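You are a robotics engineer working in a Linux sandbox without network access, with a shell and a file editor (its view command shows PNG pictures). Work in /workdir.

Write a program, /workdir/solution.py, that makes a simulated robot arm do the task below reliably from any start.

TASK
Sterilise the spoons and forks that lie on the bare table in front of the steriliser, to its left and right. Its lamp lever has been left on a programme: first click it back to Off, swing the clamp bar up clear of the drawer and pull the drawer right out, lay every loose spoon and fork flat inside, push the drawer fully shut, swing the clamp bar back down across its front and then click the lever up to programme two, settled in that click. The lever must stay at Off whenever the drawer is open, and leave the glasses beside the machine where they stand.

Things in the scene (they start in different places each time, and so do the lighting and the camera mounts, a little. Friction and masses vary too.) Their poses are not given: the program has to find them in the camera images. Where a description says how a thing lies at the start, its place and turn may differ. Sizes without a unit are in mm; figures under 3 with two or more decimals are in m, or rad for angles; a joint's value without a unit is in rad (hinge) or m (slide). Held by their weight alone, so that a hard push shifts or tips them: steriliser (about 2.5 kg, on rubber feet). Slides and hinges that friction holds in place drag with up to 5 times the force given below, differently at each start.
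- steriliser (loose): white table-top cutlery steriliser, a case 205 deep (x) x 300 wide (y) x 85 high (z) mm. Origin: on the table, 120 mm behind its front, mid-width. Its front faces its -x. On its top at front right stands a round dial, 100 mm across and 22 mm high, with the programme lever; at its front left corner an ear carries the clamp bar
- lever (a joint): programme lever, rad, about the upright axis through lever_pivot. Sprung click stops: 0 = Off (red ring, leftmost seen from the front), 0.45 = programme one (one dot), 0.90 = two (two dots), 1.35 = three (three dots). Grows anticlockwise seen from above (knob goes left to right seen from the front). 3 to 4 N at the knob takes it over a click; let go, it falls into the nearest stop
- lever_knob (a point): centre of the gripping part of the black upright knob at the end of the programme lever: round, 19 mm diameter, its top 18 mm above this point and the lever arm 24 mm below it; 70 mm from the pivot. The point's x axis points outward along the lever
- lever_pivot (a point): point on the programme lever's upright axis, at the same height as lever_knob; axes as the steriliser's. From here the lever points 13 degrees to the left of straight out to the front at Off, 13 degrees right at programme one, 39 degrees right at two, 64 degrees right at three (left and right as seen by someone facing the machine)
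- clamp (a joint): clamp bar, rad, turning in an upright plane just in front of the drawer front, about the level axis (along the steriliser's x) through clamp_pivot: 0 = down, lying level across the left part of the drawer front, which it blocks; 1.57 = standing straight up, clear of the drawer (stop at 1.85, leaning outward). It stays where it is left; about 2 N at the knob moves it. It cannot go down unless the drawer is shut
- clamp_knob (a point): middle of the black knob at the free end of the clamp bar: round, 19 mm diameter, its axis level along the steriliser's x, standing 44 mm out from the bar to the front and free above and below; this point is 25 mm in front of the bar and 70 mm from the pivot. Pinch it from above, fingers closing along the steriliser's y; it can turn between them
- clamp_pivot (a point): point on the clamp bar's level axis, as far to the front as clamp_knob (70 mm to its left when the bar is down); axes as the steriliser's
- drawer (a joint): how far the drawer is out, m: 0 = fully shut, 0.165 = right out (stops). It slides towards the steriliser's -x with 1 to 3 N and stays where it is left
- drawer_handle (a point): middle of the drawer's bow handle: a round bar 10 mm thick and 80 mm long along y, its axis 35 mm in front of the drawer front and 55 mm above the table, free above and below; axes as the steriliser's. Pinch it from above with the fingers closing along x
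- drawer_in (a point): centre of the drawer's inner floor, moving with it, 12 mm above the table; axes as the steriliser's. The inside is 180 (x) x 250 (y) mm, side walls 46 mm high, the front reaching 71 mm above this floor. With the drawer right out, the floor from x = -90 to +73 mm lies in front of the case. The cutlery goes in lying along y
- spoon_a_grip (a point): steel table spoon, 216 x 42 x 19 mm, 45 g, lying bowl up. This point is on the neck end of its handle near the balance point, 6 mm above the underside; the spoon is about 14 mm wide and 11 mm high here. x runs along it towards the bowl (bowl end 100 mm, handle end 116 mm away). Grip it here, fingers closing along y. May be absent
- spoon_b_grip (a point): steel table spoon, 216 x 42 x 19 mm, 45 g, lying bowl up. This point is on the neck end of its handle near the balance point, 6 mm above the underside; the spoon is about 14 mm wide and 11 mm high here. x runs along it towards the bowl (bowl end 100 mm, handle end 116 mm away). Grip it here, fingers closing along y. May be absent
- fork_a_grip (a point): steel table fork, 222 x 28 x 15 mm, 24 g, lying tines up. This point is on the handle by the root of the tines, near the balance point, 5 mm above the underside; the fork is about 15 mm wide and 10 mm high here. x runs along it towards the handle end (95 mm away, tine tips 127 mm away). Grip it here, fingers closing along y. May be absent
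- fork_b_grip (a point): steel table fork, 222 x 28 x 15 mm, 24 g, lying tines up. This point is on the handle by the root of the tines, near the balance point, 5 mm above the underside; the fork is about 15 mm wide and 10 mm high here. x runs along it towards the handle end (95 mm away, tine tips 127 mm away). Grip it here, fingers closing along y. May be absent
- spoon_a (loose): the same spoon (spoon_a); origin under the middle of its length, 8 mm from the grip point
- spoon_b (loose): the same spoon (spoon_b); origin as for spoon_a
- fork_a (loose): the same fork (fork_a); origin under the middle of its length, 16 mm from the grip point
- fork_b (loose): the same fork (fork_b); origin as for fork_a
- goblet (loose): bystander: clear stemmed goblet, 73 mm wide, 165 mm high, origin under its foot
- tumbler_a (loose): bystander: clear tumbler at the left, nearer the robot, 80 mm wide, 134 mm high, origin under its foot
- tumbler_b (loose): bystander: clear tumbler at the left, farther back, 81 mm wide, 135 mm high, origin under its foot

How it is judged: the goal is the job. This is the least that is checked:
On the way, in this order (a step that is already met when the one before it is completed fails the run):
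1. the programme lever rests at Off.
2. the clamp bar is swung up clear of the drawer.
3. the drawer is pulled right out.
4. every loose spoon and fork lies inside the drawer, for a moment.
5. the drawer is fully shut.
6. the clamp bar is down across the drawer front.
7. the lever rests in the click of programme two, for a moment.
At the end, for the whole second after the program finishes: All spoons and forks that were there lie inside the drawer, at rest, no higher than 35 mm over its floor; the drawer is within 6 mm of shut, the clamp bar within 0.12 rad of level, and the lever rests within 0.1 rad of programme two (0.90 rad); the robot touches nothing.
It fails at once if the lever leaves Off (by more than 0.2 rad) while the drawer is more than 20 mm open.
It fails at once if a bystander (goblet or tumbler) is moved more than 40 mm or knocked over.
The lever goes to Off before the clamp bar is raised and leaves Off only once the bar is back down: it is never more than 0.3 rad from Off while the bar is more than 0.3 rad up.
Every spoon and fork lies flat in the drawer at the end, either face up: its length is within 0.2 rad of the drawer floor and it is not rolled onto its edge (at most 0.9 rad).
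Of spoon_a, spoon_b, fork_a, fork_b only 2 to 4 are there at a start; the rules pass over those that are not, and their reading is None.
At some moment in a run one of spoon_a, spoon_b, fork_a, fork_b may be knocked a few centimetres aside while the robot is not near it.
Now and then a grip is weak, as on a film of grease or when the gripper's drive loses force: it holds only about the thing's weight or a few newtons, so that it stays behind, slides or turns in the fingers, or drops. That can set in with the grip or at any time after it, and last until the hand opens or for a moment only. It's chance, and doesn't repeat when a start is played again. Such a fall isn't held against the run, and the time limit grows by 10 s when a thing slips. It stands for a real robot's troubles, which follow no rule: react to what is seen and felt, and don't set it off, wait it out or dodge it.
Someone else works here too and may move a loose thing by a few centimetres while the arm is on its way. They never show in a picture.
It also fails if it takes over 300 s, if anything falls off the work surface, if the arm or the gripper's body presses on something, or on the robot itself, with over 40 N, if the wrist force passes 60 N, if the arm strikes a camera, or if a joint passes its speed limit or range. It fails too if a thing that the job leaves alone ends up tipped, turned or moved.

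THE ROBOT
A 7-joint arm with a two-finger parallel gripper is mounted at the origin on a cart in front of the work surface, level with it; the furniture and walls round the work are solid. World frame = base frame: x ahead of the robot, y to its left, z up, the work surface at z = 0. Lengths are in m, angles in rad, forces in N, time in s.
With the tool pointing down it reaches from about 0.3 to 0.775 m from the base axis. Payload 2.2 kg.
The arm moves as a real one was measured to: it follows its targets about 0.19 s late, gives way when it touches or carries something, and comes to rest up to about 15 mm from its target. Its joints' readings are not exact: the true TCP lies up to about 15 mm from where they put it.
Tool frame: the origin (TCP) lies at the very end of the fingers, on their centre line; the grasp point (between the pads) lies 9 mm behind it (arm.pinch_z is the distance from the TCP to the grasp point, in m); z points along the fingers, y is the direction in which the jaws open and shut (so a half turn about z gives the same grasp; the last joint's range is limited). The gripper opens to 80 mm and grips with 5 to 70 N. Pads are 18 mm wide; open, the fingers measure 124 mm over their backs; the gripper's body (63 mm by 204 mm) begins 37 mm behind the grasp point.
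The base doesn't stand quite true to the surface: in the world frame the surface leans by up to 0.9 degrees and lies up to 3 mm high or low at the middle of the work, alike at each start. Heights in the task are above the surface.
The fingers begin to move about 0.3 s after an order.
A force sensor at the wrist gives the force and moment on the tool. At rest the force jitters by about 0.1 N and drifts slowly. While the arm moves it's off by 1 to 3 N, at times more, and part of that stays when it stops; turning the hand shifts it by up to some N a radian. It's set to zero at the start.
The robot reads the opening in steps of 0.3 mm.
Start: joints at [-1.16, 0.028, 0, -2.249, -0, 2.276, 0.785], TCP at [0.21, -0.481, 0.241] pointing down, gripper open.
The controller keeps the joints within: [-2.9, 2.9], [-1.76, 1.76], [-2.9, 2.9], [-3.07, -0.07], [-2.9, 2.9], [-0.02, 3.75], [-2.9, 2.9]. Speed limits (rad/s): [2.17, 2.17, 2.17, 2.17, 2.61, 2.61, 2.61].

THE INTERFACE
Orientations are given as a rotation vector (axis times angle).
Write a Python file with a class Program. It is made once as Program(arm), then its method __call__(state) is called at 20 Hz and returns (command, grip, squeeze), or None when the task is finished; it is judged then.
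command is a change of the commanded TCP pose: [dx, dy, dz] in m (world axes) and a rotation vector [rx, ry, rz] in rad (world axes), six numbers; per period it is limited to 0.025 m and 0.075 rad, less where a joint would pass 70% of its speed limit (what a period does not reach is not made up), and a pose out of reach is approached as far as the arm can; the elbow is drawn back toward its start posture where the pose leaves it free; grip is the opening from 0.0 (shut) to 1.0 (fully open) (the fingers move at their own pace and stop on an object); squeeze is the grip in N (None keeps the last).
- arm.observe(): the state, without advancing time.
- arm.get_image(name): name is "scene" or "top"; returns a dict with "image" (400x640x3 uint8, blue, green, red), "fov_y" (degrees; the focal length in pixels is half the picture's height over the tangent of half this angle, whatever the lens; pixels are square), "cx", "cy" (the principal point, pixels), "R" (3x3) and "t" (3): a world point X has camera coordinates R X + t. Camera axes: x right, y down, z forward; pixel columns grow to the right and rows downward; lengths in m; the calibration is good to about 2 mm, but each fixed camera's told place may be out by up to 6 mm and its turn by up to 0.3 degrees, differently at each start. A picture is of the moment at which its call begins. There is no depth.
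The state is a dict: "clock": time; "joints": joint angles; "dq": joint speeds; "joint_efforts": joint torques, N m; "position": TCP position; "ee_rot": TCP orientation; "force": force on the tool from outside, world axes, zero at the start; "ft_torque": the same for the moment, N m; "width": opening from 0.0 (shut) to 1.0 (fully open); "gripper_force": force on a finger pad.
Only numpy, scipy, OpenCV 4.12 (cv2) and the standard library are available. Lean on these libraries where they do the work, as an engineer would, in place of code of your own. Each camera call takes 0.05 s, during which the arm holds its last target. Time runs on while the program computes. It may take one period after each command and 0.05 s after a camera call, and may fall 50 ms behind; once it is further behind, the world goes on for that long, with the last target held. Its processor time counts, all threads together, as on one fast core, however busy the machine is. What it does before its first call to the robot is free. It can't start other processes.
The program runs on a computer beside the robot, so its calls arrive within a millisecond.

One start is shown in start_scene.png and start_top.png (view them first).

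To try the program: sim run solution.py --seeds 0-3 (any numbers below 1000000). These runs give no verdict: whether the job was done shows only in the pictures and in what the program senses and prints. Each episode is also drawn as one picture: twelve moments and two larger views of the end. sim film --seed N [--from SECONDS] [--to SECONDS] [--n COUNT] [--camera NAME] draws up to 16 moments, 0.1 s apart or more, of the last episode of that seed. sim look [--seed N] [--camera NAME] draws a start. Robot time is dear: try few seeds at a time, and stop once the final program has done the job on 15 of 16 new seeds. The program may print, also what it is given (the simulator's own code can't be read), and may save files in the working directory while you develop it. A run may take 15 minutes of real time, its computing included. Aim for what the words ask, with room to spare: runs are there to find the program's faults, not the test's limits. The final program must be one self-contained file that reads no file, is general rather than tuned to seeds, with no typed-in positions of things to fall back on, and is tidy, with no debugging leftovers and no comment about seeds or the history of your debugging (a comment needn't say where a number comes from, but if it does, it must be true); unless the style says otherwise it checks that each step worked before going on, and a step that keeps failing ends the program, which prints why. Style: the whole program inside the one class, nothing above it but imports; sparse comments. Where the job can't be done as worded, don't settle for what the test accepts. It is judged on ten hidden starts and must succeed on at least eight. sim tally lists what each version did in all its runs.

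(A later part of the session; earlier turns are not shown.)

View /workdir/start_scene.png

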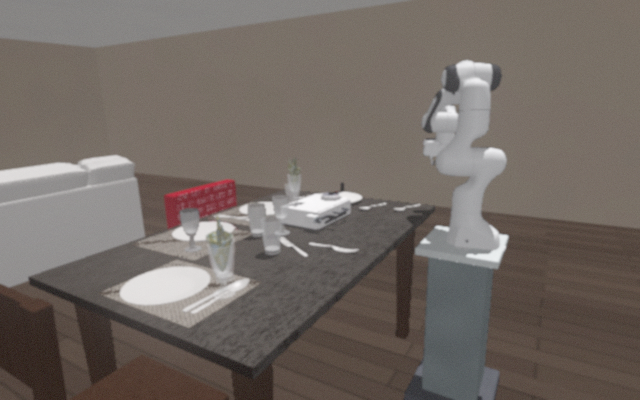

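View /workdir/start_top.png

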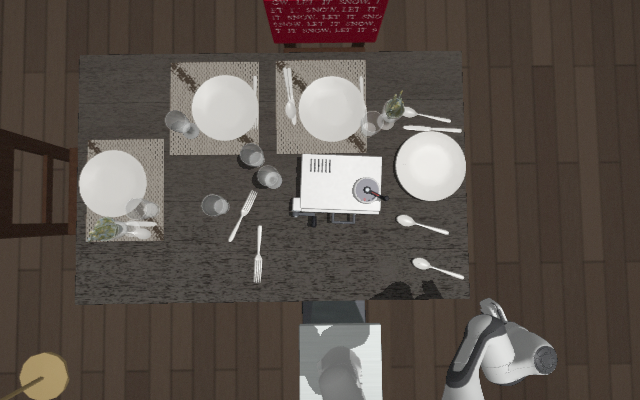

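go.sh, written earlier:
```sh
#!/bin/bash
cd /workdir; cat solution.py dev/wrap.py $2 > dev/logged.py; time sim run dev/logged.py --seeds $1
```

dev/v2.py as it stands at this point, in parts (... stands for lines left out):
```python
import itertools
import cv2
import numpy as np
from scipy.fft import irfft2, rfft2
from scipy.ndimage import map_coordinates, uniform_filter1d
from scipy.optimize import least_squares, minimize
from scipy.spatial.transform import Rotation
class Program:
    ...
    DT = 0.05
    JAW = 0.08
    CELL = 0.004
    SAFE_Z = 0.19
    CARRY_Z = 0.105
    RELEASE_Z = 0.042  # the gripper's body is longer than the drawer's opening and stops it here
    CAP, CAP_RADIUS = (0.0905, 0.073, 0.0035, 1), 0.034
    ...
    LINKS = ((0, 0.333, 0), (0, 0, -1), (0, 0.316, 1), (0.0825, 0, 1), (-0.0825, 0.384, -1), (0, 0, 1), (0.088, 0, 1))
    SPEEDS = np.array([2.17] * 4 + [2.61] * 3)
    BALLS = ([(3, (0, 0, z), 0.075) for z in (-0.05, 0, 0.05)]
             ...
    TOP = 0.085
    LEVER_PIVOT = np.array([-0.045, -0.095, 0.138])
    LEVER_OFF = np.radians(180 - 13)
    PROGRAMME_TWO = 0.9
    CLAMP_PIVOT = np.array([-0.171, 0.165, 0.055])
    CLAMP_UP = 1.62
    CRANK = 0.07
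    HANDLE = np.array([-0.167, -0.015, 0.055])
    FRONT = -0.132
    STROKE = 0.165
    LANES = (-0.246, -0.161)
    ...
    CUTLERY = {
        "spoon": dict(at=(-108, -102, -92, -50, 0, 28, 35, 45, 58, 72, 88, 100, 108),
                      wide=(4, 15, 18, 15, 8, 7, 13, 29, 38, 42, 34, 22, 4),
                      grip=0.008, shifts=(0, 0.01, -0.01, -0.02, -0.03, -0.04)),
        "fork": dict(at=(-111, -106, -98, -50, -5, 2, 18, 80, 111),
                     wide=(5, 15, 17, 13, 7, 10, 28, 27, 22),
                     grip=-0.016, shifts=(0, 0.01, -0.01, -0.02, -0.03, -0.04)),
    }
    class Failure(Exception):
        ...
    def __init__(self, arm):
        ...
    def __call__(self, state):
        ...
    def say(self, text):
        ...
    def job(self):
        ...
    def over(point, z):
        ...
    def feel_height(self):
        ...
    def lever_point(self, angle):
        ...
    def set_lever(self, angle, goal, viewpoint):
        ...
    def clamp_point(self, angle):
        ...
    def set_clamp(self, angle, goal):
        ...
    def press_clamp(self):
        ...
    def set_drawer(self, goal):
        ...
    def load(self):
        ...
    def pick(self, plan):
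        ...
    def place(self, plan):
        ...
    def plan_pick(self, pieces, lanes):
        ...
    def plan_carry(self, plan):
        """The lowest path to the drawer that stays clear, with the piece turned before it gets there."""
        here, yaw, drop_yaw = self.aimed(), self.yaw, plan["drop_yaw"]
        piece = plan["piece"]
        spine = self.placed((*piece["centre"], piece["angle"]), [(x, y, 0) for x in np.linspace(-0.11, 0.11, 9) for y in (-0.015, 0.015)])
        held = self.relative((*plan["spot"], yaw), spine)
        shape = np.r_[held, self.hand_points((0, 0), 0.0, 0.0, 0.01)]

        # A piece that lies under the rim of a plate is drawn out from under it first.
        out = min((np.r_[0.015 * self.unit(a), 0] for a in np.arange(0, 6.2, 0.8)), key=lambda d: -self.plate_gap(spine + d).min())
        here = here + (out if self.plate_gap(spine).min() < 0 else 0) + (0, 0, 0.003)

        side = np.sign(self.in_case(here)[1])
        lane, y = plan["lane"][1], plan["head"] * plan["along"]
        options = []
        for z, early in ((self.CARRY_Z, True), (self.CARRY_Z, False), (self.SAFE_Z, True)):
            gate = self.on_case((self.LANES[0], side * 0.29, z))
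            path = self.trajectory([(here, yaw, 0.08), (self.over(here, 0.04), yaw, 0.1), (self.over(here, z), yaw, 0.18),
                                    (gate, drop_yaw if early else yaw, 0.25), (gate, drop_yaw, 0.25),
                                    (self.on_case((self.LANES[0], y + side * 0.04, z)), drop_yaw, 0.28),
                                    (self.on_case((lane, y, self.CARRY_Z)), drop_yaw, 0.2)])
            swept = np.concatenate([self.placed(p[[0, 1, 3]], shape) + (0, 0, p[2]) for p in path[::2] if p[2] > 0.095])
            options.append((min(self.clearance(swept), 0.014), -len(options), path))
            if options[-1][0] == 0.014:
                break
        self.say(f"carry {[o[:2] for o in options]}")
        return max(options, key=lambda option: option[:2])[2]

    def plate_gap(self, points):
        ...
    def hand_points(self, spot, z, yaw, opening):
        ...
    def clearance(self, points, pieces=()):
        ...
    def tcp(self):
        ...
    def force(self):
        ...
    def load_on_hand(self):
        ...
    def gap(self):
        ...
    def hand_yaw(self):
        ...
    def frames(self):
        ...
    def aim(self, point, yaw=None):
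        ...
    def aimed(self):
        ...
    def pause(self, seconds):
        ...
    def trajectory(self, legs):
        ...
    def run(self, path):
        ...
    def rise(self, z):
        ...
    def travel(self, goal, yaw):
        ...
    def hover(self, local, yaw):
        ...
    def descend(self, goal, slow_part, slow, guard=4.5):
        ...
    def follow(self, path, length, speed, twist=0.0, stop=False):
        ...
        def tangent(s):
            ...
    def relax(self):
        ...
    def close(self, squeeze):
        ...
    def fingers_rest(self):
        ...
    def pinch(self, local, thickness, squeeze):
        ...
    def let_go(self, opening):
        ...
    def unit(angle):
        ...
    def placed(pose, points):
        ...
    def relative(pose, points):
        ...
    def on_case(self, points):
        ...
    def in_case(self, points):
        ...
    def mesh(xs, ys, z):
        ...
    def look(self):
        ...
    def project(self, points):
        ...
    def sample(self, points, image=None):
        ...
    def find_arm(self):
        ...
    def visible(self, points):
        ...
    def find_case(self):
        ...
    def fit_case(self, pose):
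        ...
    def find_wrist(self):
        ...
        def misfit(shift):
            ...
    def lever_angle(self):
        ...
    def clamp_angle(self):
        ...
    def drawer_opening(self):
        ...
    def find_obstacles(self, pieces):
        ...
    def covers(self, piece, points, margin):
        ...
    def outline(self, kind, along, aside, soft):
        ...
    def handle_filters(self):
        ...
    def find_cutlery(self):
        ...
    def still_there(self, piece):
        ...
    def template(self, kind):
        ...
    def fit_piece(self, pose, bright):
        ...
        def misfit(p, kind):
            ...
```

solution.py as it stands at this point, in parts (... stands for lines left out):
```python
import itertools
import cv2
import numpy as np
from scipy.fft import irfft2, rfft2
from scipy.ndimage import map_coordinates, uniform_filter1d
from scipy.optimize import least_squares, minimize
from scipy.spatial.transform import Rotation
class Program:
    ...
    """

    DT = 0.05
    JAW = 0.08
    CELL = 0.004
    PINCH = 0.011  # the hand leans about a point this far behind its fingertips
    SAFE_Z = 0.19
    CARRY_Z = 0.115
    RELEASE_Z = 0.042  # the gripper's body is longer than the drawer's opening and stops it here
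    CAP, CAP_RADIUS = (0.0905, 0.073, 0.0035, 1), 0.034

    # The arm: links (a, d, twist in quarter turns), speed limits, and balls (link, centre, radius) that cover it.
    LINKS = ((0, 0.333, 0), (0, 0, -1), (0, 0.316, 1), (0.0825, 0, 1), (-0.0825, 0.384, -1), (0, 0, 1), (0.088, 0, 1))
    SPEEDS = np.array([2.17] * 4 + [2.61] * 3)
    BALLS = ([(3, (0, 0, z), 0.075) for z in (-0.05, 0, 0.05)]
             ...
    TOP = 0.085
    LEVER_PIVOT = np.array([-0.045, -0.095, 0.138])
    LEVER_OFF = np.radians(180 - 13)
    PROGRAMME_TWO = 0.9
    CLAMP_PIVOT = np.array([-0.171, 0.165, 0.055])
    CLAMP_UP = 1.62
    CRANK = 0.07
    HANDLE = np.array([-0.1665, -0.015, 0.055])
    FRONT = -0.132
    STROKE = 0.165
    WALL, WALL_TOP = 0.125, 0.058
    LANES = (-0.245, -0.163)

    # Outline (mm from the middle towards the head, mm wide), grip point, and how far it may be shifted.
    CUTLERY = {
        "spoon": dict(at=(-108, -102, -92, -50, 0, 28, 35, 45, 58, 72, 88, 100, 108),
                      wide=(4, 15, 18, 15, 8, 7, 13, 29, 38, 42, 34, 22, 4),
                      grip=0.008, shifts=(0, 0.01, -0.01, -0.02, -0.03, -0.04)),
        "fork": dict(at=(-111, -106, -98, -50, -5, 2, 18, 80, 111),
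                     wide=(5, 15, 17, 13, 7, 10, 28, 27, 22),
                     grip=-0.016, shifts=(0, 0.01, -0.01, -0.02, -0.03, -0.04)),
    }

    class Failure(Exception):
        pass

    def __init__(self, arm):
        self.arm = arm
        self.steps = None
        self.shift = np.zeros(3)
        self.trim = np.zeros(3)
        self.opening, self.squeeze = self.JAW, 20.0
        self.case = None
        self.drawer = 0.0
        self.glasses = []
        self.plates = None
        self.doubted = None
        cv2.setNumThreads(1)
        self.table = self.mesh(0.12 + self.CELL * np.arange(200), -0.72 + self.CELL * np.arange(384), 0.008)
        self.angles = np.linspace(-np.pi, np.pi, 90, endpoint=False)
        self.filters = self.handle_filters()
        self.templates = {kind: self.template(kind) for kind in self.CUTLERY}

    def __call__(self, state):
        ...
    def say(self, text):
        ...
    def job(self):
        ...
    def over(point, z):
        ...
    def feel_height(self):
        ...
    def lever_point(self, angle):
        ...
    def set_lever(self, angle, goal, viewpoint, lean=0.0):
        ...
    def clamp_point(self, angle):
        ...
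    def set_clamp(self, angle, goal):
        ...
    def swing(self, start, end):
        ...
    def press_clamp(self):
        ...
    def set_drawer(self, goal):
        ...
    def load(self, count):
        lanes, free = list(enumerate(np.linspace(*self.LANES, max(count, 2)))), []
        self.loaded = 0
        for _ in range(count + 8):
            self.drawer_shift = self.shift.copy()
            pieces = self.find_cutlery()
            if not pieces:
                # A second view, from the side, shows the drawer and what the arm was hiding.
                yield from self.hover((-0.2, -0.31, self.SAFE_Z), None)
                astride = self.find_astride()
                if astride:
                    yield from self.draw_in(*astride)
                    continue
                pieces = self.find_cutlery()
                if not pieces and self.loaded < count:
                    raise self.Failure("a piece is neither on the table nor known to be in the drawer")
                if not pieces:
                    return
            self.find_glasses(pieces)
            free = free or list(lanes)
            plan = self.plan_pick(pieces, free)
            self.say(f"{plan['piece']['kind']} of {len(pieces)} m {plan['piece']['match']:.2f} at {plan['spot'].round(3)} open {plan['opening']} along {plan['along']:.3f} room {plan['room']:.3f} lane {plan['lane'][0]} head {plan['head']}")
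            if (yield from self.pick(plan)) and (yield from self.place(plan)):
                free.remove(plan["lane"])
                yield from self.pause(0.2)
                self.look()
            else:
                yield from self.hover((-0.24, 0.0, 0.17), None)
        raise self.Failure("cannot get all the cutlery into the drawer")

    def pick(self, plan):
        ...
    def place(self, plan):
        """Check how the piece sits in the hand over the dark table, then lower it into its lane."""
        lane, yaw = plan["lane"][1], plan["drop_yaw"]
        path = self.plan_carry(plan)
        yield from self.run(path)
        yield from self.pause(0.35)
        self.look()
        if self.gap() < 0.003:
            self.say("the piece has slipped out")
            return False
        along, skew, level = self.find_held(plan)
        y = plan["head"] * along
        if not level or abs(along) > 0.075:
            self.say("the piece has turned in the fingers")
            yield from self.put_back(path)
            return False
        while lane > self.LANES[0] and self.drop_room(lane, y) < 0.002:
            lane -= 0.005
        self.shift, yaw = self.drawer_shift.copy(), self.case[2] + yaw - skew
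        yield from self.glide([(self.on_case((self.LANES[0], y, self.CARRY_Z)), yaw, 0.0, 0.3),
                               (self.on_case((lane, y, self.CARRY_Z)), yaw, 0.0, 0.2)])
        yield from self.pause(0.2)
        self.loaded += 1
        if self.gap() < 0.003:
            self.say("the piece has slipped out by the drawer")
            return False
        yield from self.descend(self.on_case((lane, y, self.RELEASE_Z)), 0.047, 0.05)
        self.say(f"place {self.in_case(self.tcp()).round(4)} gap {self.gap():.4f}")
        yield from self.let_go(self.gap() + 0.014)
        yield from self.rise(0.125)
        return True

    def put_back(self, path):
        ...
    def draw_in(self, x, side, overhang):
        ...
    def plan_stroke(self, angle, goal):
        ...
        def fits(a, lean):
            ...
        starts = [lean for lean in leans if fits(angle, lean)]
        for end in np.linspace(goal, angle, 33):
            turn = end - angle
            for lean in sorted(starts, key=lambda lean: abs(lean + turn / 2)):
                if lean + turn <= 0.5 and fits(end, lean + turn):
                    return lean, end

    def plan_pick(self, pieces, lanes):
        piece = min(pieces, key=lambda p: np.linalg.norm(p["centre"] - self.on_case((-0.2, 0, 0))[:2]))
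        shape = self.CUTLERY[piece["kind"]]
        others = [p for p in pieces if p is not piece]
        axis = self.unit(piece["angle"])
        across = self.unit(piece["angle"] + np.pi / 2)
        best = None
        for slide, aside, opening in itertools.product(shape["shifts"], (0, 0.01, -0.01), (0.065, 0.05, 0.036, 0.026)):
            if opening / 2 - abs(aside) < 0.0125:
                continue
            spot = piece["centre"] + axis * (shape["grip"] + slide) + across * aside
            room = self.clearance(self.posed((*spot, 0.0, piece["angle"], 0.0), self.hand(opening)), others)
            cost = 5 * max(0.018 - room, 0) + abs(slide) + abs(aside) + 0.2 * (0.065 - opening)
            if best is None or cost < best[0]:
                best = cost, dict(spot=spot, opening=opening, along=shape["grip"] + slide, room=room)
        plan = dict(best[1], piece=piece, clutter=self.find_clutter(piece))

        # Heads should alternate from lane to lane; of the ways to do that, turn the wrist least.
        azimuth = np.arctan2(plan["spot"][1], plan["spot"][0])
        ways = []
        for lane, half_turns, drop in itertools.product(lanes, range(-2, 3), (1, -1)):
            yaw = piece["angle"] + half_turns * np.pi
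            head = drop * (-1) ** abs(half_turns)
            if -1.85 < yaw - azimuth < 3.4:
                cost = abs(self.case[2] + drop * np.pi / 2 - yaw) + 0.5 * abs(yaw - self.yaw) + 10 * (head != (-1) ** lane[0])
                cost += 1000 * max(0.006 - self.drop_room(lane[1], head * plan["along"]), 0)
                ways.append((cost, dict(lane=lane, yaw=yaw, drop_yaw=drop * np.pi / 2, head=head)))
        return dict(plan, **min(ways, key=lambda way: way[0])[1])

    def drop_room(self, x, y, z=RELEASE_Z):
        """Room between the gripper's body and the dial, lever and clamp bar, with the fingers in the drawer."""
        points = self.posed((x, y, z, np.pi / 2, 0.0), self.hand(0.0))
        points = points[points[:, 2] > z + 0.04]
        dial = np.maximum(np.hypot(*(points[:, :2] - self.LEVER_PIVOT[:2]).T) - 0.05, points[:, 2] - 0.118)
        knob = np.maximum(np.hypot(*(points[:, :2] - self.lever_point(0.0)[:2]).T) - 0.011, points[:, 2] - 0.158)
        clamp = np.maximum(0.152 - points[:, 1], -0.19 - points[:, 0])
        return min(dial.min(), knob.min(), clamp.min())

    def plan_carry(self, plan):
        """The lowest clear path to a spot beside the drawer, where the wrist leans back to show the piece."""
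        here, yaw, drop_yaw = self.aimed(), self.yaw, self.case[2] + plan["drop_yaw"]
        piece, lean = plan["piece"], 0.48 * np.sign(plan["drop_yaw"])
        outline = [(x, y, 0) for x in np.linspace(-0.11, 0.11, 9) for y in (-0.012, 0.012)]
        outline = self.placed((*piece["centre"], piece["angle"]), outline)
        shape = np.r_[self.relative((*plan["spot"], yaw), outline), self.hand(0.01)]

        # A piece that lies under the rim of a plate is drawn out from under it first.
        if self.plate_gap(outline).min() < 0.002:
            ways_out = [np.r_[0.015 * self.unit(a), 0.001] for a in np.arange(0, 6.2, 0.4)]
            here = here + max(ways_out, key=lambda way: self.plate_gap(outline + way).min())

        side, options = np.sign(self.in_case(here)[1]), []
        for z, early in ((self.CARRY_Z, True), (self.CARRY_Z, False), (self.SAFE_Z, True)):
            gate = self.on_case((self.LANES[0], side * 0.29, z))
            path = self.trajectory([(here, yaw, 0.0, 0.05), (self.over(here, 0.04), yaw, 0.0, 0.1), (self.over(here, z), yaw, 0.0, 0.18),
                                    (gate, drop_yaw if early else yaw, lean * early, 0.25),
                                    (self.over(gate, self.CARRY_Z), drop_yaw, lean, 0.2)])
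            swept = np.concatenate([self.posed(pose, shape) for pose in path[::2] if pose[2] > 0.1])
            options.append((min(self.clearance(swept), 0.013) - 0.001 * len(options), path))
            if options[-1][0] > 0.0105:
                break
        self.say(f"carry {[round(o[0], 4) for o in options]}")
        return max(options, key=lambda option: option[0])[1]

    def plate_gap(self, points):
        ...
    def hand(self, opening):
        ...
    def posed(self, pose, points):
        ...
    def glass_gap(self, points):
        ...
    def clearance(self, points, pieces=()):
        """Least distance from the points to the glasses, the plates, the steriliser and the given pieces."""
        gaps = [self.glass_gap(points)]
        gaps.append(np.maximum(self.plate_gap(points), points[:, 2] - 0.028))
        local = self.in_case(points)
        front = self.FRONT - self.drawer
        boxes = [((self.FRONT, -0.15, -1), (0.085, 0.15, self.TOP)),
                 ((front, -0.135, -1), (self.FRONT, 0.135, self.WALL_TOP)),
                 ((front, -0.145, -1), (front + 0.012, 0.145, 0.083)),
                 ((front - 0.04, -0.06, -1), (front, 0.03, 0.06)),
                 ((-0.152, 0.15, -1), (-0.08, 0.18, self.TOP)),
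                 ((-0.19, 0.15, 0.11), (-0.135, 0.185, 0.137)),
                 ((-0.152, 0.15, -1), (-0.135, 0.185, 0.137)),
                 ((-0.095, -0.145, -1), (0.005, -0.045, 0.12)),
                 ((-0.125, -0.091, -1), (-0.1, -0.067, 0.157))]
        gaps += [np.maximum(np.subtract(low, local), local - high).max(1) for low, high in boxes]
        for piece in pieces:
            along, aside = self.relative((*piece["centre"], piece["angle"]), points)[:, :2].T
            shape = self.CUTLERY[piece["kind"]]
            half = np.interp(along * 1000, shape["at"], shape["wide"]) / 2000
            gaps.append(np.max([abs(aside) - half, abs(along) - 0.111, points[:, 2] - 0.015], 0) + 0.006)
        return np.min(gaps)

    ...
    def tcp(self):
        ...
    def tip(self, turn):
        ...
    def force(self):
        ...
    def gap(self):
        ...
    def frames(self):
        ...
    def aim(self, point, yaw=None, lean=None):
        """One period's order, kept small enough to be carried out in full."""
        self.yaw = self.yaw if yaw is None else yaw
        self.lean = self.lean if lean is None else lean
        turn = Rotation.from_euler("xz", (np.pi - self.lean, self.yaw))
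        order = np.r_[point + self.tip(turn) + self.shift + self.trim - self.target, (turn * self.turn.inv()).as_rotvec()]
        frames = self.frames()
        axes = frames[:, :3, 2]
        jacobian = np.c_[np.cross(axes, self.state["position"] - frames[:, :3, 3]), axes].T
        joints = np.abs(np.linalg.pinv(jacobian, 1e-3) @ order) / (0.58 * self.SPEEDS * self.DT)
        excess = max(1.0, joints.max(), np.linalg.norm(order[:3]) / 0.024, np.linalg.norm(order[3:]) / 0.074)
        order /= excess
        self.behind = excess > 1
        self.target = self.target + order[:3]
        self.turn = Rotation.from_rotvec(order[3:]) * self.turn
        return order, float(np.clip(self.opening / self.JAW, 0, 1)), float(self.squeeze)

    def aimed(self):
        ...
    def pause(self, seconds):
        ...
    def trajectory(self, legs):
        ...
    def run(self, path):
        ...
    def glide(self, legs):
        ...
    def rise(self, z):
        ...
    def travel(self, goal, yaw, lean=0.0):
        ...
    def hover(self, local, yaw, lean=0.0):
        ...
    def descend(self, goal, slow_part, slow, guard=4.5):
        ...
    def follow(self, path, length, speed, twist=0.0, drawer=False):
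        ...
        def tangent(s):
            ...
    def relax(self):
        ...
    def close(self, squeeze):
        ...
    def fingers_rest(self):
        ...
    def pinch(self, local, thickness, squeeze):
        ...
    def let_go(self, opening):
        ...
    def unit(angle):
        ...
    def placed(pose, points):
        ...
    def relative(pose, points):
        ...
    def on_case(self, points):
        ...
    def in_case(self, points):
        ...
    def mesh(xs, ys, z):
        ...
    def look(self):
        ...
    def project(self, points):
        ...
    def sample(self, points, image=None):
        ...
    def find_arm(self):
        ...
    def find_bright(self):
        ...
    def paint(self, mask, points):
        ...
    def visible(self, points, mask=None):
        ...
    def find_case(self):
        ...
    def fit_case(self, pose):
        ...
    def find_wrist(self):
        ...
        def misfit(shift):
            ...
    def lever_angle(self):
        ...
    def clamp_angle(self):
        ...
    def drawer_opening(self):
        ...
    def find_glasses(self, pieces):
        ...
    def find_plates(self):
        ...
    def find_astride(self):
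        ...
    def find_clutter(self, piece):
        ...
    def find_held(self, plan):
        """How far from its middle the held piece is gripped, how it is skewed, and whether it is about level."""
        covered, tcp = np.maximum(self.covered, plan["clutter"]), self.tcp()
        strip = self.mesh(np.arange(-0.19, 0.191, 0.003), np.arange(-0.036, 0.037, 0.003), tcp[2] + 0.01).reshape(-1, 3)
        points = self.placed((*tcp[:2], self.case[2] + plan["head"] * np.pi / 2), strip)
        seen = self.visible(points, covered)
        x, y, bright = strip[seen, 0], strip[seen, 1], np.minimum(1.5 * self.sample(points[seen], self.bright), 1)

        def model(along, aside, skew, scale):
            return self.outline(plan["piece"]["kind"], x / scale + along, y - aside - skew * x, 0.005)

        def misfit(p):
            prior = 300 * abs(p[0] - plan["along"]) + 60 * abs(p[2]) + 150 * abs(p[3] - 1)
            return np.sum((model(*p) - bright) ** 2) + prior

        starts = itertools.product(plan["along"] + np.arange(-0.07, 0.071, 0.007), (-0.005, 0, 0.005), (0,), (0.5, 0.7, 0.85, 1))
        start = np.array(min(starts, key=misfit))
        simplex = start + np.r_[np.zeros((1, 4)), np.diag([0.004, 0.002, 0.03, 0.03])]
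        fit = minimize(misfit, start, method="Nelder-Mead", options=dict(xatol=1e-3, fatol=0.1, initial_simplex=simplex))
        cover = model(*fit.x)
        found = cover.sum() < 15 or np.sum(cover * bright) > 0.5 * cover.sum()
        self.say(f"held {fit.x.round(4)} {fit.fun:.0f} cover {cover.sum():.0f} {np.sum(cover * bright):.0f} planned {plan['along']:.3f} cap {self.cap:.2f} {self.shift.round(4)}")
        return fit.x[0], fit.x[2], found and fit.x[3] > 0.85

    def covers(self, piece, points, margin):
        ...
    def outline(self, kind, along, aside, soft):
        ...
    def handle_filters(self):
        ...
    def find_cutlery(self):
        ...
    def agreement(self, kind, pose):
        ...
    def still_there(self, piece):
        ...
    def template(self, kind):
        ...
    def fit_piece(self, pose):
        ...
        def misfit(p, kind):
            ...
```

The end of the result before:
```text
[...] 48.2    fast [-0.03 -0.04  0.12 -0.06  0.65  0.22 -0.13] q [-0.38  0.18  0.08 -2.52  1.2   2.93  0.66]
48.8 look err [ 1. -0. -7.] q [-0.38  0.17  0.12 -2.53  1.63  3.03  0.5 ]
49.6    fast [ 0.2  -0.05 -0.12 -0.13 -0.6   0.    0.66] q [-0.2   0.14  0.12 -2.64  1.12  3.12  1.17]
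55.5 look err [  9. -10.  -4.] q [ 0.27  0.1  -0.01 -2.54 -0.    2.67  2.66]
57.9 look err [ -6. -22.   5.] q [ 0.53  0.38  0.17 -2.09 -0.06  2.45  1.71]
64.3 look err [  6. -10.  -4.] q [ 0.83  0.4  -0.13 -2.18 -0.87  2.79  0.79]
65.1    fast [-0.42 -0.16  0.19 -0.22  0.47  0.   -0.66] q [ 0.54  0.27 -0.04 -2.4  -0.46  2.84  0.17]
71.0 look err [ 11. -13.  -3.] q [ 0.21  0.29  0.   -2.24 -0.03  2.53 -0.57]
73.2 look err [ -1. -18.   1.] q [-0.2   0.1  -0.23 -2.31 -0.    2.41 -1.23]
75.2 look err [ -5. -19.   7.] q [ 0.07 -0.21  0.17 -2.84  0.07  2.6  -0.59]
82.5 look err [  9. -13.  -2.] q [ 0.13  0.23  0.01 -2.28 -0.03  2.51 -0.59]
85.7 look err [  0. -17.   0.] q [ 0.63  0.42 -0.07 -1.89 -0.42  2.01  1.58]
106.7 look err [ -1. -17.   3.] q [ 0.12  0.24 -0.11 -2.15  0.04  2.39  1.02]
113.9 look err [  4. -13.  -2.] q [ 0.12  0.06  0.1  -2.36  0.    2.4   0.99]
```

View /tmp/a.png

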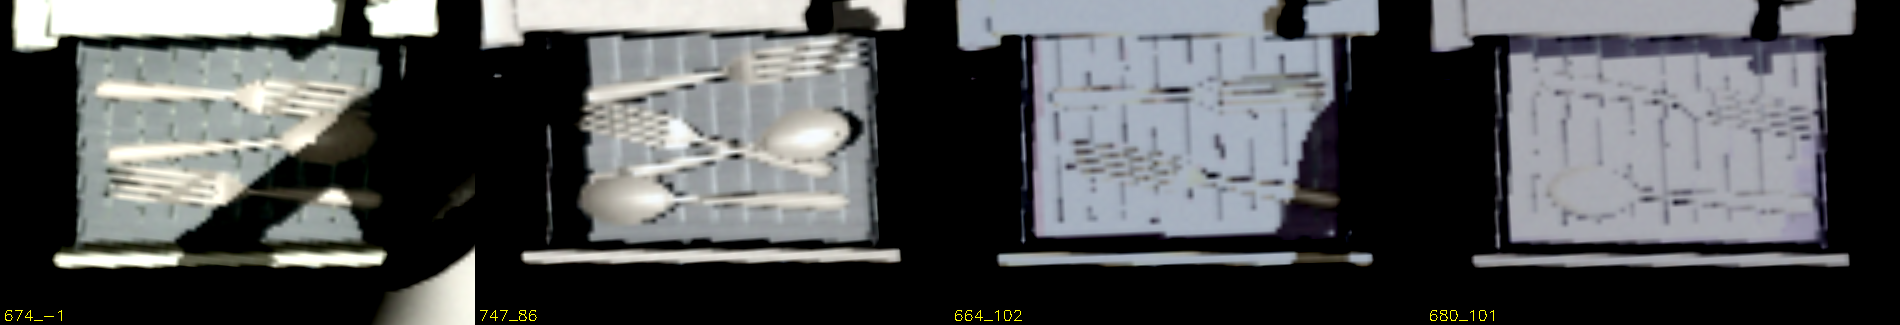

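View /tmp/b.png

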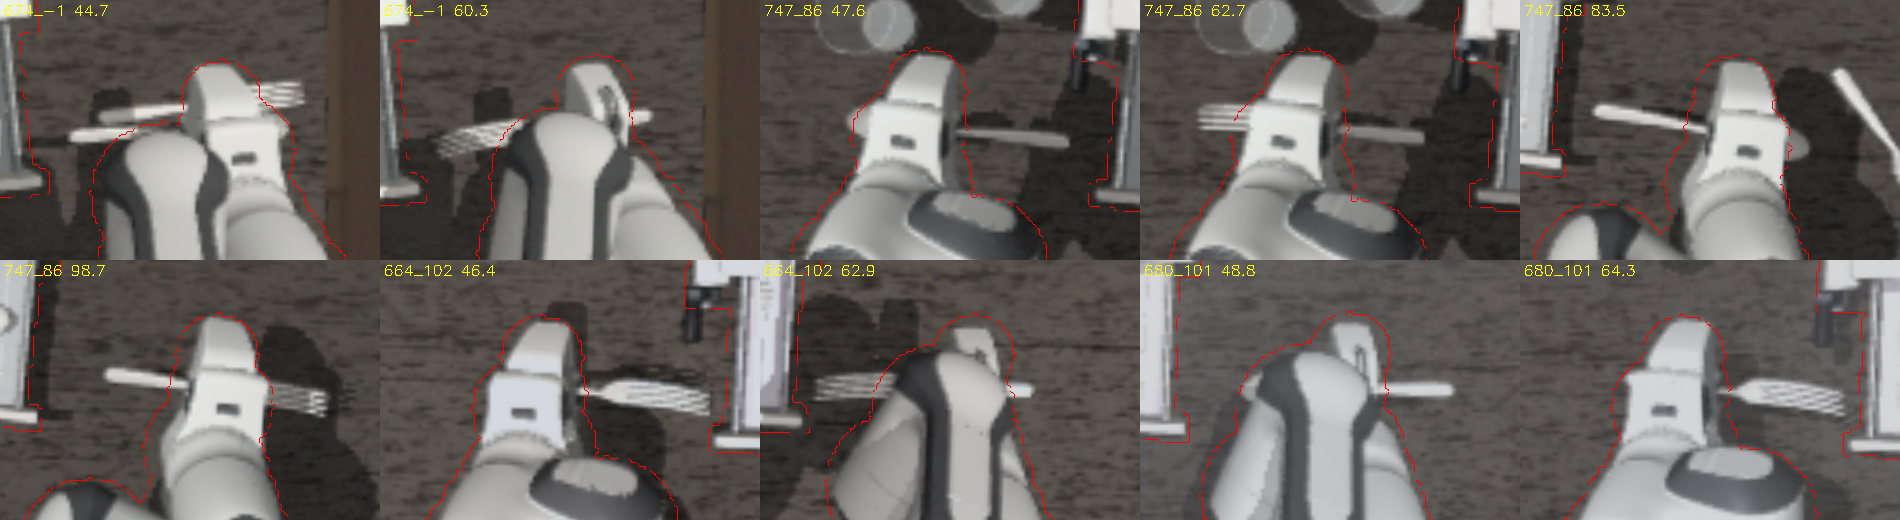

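```bash
cd /workdir; cp solution.py dev/v4.py; python3 - <<'E'
s=open('solution.py').read()
def cut(s,a,b,new):
    i=s.index(a); j=s.index(b,i); return s[:i]+new+s[j:]
def rep(s,a,b):
    assert a in s,a
    return s.replace(a,b)
s=rep(s,"CARRY_Z = 0.115","CARRY_Z = 0.11")
s=rep(s,"0.58 * self.SPEEDS","0.56 * self.SPEEDS")
s=cut(s,"    def plan_pick","    def drop_room",'''    def plan_pick(self, pieces, lanes):
        piece = min(pieces, key=lambda p: np.linalg.norm(p["centre"] - self.on_case((-0.2, 0, 0))[:2]))
        plan = self.plan_grip(piece, [p for p in pieces if p is not piece])
        side = np.sign(self.in_case(plan["spot"])[1])
        # On the right the forearm would hide a piece held square to the drawer.
        gate, gate_turn = self.on_case((self.LANES[0], side * 0.29, self.CARRY_Z)), -0.65 * (side < 0)

        # Heads should alternate from lane to lane; of the ways to do that, turn the wrist least.
        ways = []
        for lane, half_turns, drop in itertools.product(lanes, range(-2, 3), (1, -1)):
            yaw, drop_yaw = plan["angle"] + half_turns * np.pi, self.case[2] + drop * np.pi / 2
            head = drop * (-1) ** abs(half_turns)
            stops = ((plan["spot"], yaw), (gate, drop_yaw + gate_turn), (self.on_case((lane[1], 0.04, 0)), drop_yaw))
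            if all(-1.8 < heading - np.arctan2(at[1], at[0]) < 3.35 for at, heading in stops):
                cost = abs(drop_yaw + gate_turn - yaw) + 0.5 * abs(yaw - self.yaw) + 10 * (head != (-1) ** lane[0])
                cost += 1000 * max(0.006 - self.drop_room(lane[1], head * plan["along"]), 0)
                ways.append((cost, dict(lane=lane, yaw=yaw, drop=drop, head=head, gate_yaw=drop_yaw + gate_turn)))
        return dict(plan, piece=piece, gate=gate, clutter=self.find_clutter(piece), **min(ways, key=lambda way: way[0])[1])

    def plan_grip(self, piece, others):
        """The grip nearest to the ideal one that leaves room for the whole hand."""
        grips = itertools.product((0, 0.01, -0.01, -0.02, -0.03, -0.04), (0, 0.01, -0.01, 0.018, -0.018),
                                  (0, 0.15, -0.15, 0.3, -0.3), (0.065, 0.05, 0.036, 0.026))
        grips = sorted((abs(slide) + abs(aside) + 0.1 * abs(twist) + 0.2 * (0.065 - opening), slide, aside, twist, opening)
                       for slide, aside, twist, opening in grips if opening / 2 - abs(aside) > 0.0125 + 0.01 * abs(twist))
        best = np.inf, None
        for cost, slide, aside, twist, opening in grips:
            if cost >= best[0]:
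                break
            along = self.CUTLERY[piece["kind"]]["grip"] + slide
            spot, angle = self.placed((*piece["centre"], piece["angle"]), (along, aside)), piece["angle"] + twist
            room = self.clearance(self.posed((*spot, 0.0, angle, 0.0), self.hand(opening)), others)
            cost += 3 * max(0.016 - room, 0) + 6 * max(0.006 - room, 0)
            if cost < best[0]:
                best = cost, dict(spot=spot, angle=angle, opening=opening, along=along, room=room)
        return best[1]

''')
s=rep(s,''',
                      grip=0.008, shifts=(0, 0.01, -0.01, -0.02, -0.03, -0.04)),''',''', grip=0.008),''')
s=rep(s,''',
                     grip=-0.016, shifts=(0, 0.01, -0.01, -0.02, -0.03, -0.04)),''',''', grip=-0.016),''')
s=rep(s,"mm wide), grip point, and how far it may be shifted.","mm wide) and grip point (m from the middle).")
s=cut(s,'        """The lowest clear path to a spot',"        outline = [",'''        """The lowest clear path to the gate beside the drawer."""
        here, yaw, gate, gate_yaw = self.aimed(), self.yaw, plan["gate"], plan["gate_yaw"]
''')
s=rep(s,'''        outline = self.placed((*piece["centre"], piece["angle"]), outline)
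''','''        outline = self.placed((*(plan["spot"] - plan["along"] * self.unit(plan["angle"])), plan["angle"]), outline)
''')
s=rep(s,"side, options = np.sign(self.in_case(here)[1]), []","options = []")
s=rep(s,"            gate = self.on_case((self.LANES[0], side * 0.29, z))\n","")
s=rep(s,'''                                    (gate, drop_yaw if early else yaw, lean * early, 0.25),
                                    (self.over(gate, self.CARRY_Z), drop_yaw, lean, 0.2)])''','''                                    (self.over(gate, z), gate_yaw if early else yaw, 0.0, 0.25),
                                    (self.over(gate, z), gate_yaw, 0.0, 0.2), (gate, gate_yaw, 0.0, 0.2)])''')
s=rep(s,"((-0.19, 0.15, 0.11), (-0.135, 0.185, 0.137)),\n                 ((-0.152, 0.15, -1), (-0.135, 0.185, 0.137)),","((-0.19, 0.152, -1), (-0.135, 0.18, 0.137)),")
s=rep(s,'''        lane, yaw = plan["lane"][1], plan["drop_yaw"]
        path =''','''        lane, path = plan["lane"][1],''')
s=cut(s,"        if not level or abs(along)","        yield from self.pause(0.2)\n        self.loaded",'''        self.regripping = not level or abs(along - plan["along"]) > (0.035 if self.regripping else 0.015)
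        if self.regripping:
            self.say("the piece does not sit in the fingers as it should")
            yield from self.put_back(path)
            return False
        while lane > self.LANES[0] and self.drop_room(lane, y) < 0.002:
            lane -= 0.005
        self.shift, yaw = self.drawer_shift.copy(), self.case[2] + plan["drop"] * np.pi / 2 - skew
        side = np.sign(self.in_case(plan["gate"])[1])
        yield from self.glide([(self.on_case((x, across, self.CARRY_Z)), yaw, 0.0, 0.3)
                               for x, across in ((self.LANES[0], side * 0.22), (self.LANES[0], y), (lane, y))])
''')
s=rep(s,"        self.doubted = None\n","        self.doubted = None\n        self.regripping = False\n")
s=rep(s,'''self.case[2] + plan["head"] * np.pi / 2), strip)''','''self.yaw + np.pi * (plan["head"] != plan["drop"])), strip)''')
s=rep(s,"room {plan['room']:.3f}","room {plan['room']:.3f} tw {plan['angle'] - plan['piece']['angle']:.2f}")
open('solution.py','w').write(s)
E
dev/go.sh 0,5,7,8 2>&1 | grep -v -e 'pinch gap' -e ' gap 0.00..$' -e ' touch' -e 'carry .0.013.$'
```

```text
seed 0: ran (105.35 s, 0.85 s of it while the program computed)
  peaks (forces smoothed over 0.04 s; joint_speed as a share of its limit): {'wrist_N': 15.64, 'joint_speed': 0.62}; upsets: ['spoon_a knocked at 52.8 s']
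  printed:
    [  0.0 s] steriliser at [ 0.64  -0.007  0.01 ], lever at 0.91, 2 pieces
    [ 10.7 s] follow left 0.0004 drag [1.8 4.1 5.3] 2.1 gap 0.0184 sink 0.0000
    [ 13.7 s] lever at 0.01
    [ 18.5 s] swing 0.00 0.66 -> 0.64 r 0.0707 F [-4.9 -2.  -5.3] [4.6 1.6 5.8] give [ 0.002  -0.0036 -0.0028]
    [ 25.3 s] swing 0.64 1.62 -> 1.59 r 0.0734 F [-4.5 -2.1 -5. ] [5.1 1.9 2.6] give [ 0.0041 -0.0042  0.0004]
    [ 29.7 s] clamp bar at 1.56 case [ 0.6396 -0.0063  0.0074]
    [ 35.1 s] follow left 0.0029 drag [2.5 3.  3.4] 5.7 gap 0.0091 sink -0.0013
    [ 36.9 s] drawer 166 mm out, case [ 0.6396 -0.0063  0.0075]
    [ 36.9 s] spoon of 2 m 0.95 at [ 0.389 -0.3  ] open 0.065 along 0.008 room 0.041 tw 0.00 lane 0 head 1
    [ 39.2 s] still 0.94 0.64
    [ 44.9 s] held [ 0.0087 -0.0011 -0.0317  1.    ] 10 cover 258 245 planned 0.008 cap -0.53 [-0.0013 -0.008   0.0009]
    [ 50.2 s] spoon of 1 m 0.94 at [0.451 0.39 ] open 0.065 along 0.008 room 0.021 tw 0.00 lane 1 head -1
    [ 52.7 s] still 0.90 0.60
    [ 56.2 s] carry [np.float64(0.0121)]
    [ 58.7 s] held [ 0.0069 -0.0012 -0.0017  1.    ] 15 cover 233 223 planned 0.008 cap -0.77 [ 0.0005 -0.0007  0.0009]
    [ 73.2 s] follow left 0.0040 drag [2.6 2.8 3.3] 5.3 gap 0.0091 sink -0.0018
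    [ 75.0 s] drawer 1 mm out, case [ 0.6395 -0.0063  0.008 ]
    [ 84.9 s] swing 1.58 0.59 -> 0.56 r 0.0662 F [-3.7 -1.2 -6.2] [3.7 1.8 3.5] give [-0.0004  0.0073 -0.0008]
    [ 90.5 s] swing 0.56 0.00 -> 0.01 r 0.0682 F [-3.6 -0.9 -4.3] [3.3 1.7 4.9] give [0.0008 0.0034 0.0018]
    [ 94.9 s] clamp knob -0 mm above level
    [101.2 s] follow left 0.0009 drag [2.  2.9 4.1] 0.7 gap 0.0184 sink 0.0000
    [104.0 s] lever at 0.91
    [104.0 s] done
    log 639_-6 wall 342 looks 18 20
seed 5: ran (107.81 s, 1.06 s of it while the program computed)
  peaks (forces smoothed over 0.04 s; joint_speed as a share of its limit): {'wrist_N': 14.83, 'joint_speed': 0.64}; upsets: ['fork_b knocked at 68.7 s']
  printed:
    [  0.0 s] steriliser at [ 0.664  0.102 -0.055], lever at 0.43, 2 pieces
    [ 10.4 s] follow left -0.0002 drag [3.4 4.4 4.6] 0.0 gap 0.0184 sink 0.0000
    [ 13.4 s] lever at -0.01
    [ 18.1 s] swing 0.00 0.66 -> 0.65 r 0.0721 F [-2.7 -1.6 -5.7] [4.6 1.4 3.1] give [ 0.004  -0.0016 -0.0026]
    [ 24.9 s] swing 0.65 1.62 -> 1.62 r 0.0744 F [-2.5 -1.2 -5.1] [3.9 2.  4.8] give [0.0065 0.0017 0.0027]
    [ 29.2 s] clamp bar at 1.62 case [ 0.6643  0.1027 -0.0579]
    [ 34.6 s] follow left 0.0027 drag [2.6 3.2 3.5] 5.6 gap 0.0091 sink -0.0010
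    [ 36.4 s] drawer 164 mm out, case [ 0.6643  0.1027 -0.0578]
    [ 36.4 s] fork of 2 m 0.92 at [0.5  0.41] open 0.065 along -0.036 room 0.012 tw 0.00 lane 1 head -1
    [ 38.9 s] still 0.91 0.70
    [ 42.3 s] carry [np.float64(-0.0137), np.float64(-0.0146), 0.011]
    [ 45.6 s] held [-0.0355 -0.0019 -0.0334  1.    ] 22 cover 317 296 planned -0.036 cap -0.55 [0.0043 0.0019 0.0029]
    [ 51.4 s] fork of 1 m 0.93 at [ 0.468 -0.315] open 0.065 along -0.016 room 0.058 tw 0.00 lane 0 head 1
    [ 55.0 s] still 0.00 0.00
    [ 62.4 s] held [-2.24e-02  5.00e-04 -3.80e-03  1.00e+00] 24 cover 289 280 planned -0.016 cap -0.59 [ 0.0033 -0.007   0.0029]
    [ 76.8 s] follow left 0.0010 drag [2.7 3.1 3.5] 5.5 gap 0.0091 sink -0.0030
    [ 78.6 s] drawer 0 mm out, case [ 0.6643  0.1027 -0.0578]
    [ 87.3 s] swing 1.64 0.67 -> 0.61 r 0.0674 F [-4.4 -2.8 -5.9] [4.3 1.7 3.5] give [-0.0046  0.0021 -0.0022]
    [ 93.1 s] swing 0.61 0.00 -> -0.00 r 0.0671 F [-4.4 -0.5 -4.8] [3.3 1.5 5.2] give [-0.0039  0.0028  0.001 ]
    [ 97.4 s] clamp knob -0 mm above level
    [103.5 s] follow left 0.0009 drag [1.5 2.5 4. ] -1.5 gap 0.0184 sink 0.0000
    [106.4 s] lever at 0.89
    [106.4 s] done
    log 664_102 wall 352 looks 18 28
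seed 7: ran (117.8 s, 1.2 s of it while the program computed)
  peaks (forces smoothed over 0.04 s; joint_speed as a share of its limit): {'wrist_N': 17.17, 'joint_speed': 0.61}; upsets: ['fork_a knocked at 33.3 s']
  printed:
    [  0.0 s] steriliser at [ 0.674  0.062 -0.09 ], lever at 0.89, 3 pieces
    [ 11.1 s] follow left 0.0007 drag [1.8 3.6 4.7] 0.3 gap 0.0184 sink 0.0000
    [ 14.1 s] lever at 0.00
    [ 18.8 s] swing 0.00 0.66 -> 0.65 r 0.0722 F [-3.5 -1.6 -4.9] [4.7 1.5 4.6] give [ 0.004  -0.0022 -0.0023]
    [ 25.6 s] swing 0.65 1.62 -> 1.60 r 0.0741 F [-2.7 -1.  -5. ] [4.5 1.1 3.7] give [ 0.0061 -0.0021  0.0013]
    [ 29.9 s] clamp bar at 1.62 case [ 0.6745  0.0622 -0.0937]
    [ 32.0 s] pinch blocked [-0.0004 -0.0001  0.0024] f [-3.4 -0.5  4.4]
    [ 35.4 s] follow left 0.0021 drag [1.6 2.  2.6] 4.5 gap 0.0091 sink -0.0021
    [ 37.3 s] drawer 165 mm out, case [ 0.6748  0.0622 -0.0936]
    [ 37.3 s] fork of 3 m 0.84 at [0.378 0.295] open 0.065 along -0.016 room 0.024 tw 0.00 lane 1 head -1
    [ 39.2 s] still 0.75 0.35
    [ 44.7 s] held [-0.015   0.0016 -0.0113  1.    ] 54 cover 267 193 planned -0.016 cap -0.63 [0.0054 0.002  0.0024]
    [ 50.3 s] fork of 2 m 0.92 at [ 0.498 -0.208] open 0.065 along -0.016 room 0.029 tw 0.00 lane 0 head -1
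    [ 52.7 s] still 0.94 0.23
    [ 58.6 s] held [-1.5100e-02  4.0000e-04  4.0000e-04  1.0001e+00] 12 cover 110 105 planned -0.016 cap -0.56 [ 0.     -0.0051  0.0024]
    [ 64.1 s] spoon of 1 m 0.95 at [0.471 0.406] open 0.065 along 0.008 room 0.007 tw 0.00 lane 2 head -1
    [ 66.4 s] still 0.87 0.62
    [ 69.9 s] carry [np.float64(0.0103), np.float64(0.0092), np.float64(0.005)]
    [ 71.6 s] held [ 0.0059  0.0026 -0.0312  0.9999] 22 cover 256 232 planned 0.008 cap -0.63 [0.0056 0.0021 0.0024]
    [ 86.0 s] follow left 0.0049 drag [1.3 1.8 2.2] 4.2 gap 0.0091 sink -0.0011
    [ 87.8 s] drawer 1 mm out, case [ 0.6748  0.0622 -0.0937]
    [ 96.8 s] swing 1.60 0.60 -> 0.58 r 0.0670 F [-3.7 -1.1 -5.9] [4.3 2.  3.4] give [-0.0042  0.0045  0.0005]
    [102.5 s] swing 0.58 0.00 -> -0.00 r 0.0674 F [-4.4 -1.  -5.3] [4.  1.6 5.3] give [-0.0025  0.003   0.0021]
    [107.3 s] clamp knob 0 mm above level
    [113.5 s] follow left -0.0003 drag [1.4 3.2 4.9] -0.8 gap 0.0184 sink 0.0000
    [116.5 s] lever at 0.89
    [116.5 s] done
    log 674_61 wall 416 looks 21 35
seed 8: ran (106.75 s, 0.6 s of it while the program computed)
  peaks (forces smoothed over 0.04 s; joint_speed as a share of its limit): {'wrist_N': 18.09, 'joint_speed': 0.63}; upsets: ['fork_a knocked at 17.2 s', 'spoon_a was moved 16 mm at 38.6 s']
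  printed:
    [  0.0 s] steriliser at [ 0.725 -0.027 -0.065], lever at 0.45, 2 pieces
    [ 10.2 s] follow left 0.0008 drag [3.7 5.1 5.4] 2.4 gap 0.0184 sink 0.0000
    [ 13.1 s] lever at 0.00
    [ 18.3 s] swing 0.00 0.66 -> 0.67 r 0.0721 F [-5.6 -1.1 -4.7] [4.3 1.6 4.6] give [ 0.0041 -0.0023  0.0004]
    [ 25.0 s] swing 0.67 1.62 -> 1.60 r 0.0744 F [-2.6 -1.5 -3.7] [4.  0.4 3.8] give [ 0.0056 -0.0037  0.0031]
    [ 29.4 s] clamp bar at 1.60 case [ 0.7249 -0.0269 -0.0662]
    [ 34.9 s] follow left 0.0031 drag [4.5 5.  5.4] 7.8 gap 0.0091 sink 0.0028
    [ 36.8 s] drawer 165 mm out, case [ 0.7249 -0.0269 -0.0662]
    [ 36.8 s] spoon of 2 m 0.93 at [ 0.511 -0.365] open 0.065 along 0.008 room 0.018 tw 0.00 lane 1 head -1
    [ 39.1 s] still 0.00 0.03
    [ 45.1 s] held [ 0.021  -0.0053  0.0202  1.0001] 14 cover 146 139 planned 0.008 cap -0.45 [ 0.0014 -0.0016  0.0016]
    [ 50.7 s] fork of 1 m 0.92 at [0.575 0.505] open 0.065 along -0.016 room 0.038 tw 0.00 lane 0 head 1
    [ 53.6 s] still 0.72 0.42
    [ 57.0 s] carry [np.float64(-0.0225), np.float64(-0.012), np.float64(0.0005)]
    [ 60.8 s] held [-0.0194  0.0014  0.0304  0.9977] 13 cover 112 94 planned -0.016 cap -0.77 [0.006  0.001  0.0016]
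    [ 75.2 s] follow left 0.0029 drag [4.3 4.7 5.1] 7.6 gap 0.0091 sink -0.0023
    [ 77.0 s] drawer 0 mm out, case [ 0.7249 -0.0269 -0.0661]
    [ 85.8 s] swing 1.62 0.61 -> 0.56 r 0.0676 F [-3.7 -1.1 -5.8] [3.9 1.4 2.8] give [-0.0029  0.004  -0.0027]
    [ 91.5 s] swing 0.56 0.00 -> -0.01 r 0.0686 F [-4.5  0.  -4.6] [3.7 1.3 4.8] give [-0.001   0.0034  0.0013]
    [ 96.3 s] clamp knob -0 mm above level
    [102.5 s] follow left -0.0001 drag [2.  3.1 4.4] 1.2 gap 0.0184 sink 0.0000
    [105.4 s] lever at 0.89
    [105.4 s] done
    log 724_-26 wall 370 looks 18 46
seed 0 drawn, picture: /workdir/pics/film_26_0.png
seed 5 drawn, picture: /workdir/pics/film_26_5.png
seed 7 drawn, picture: /workdir/pics/film_26_7.png
seed 8 drawn, picture: /workdir/pics/film_26_8.png
4 run

real	7m27.370s
user	0m0.054s
sys	0m0.009s
```

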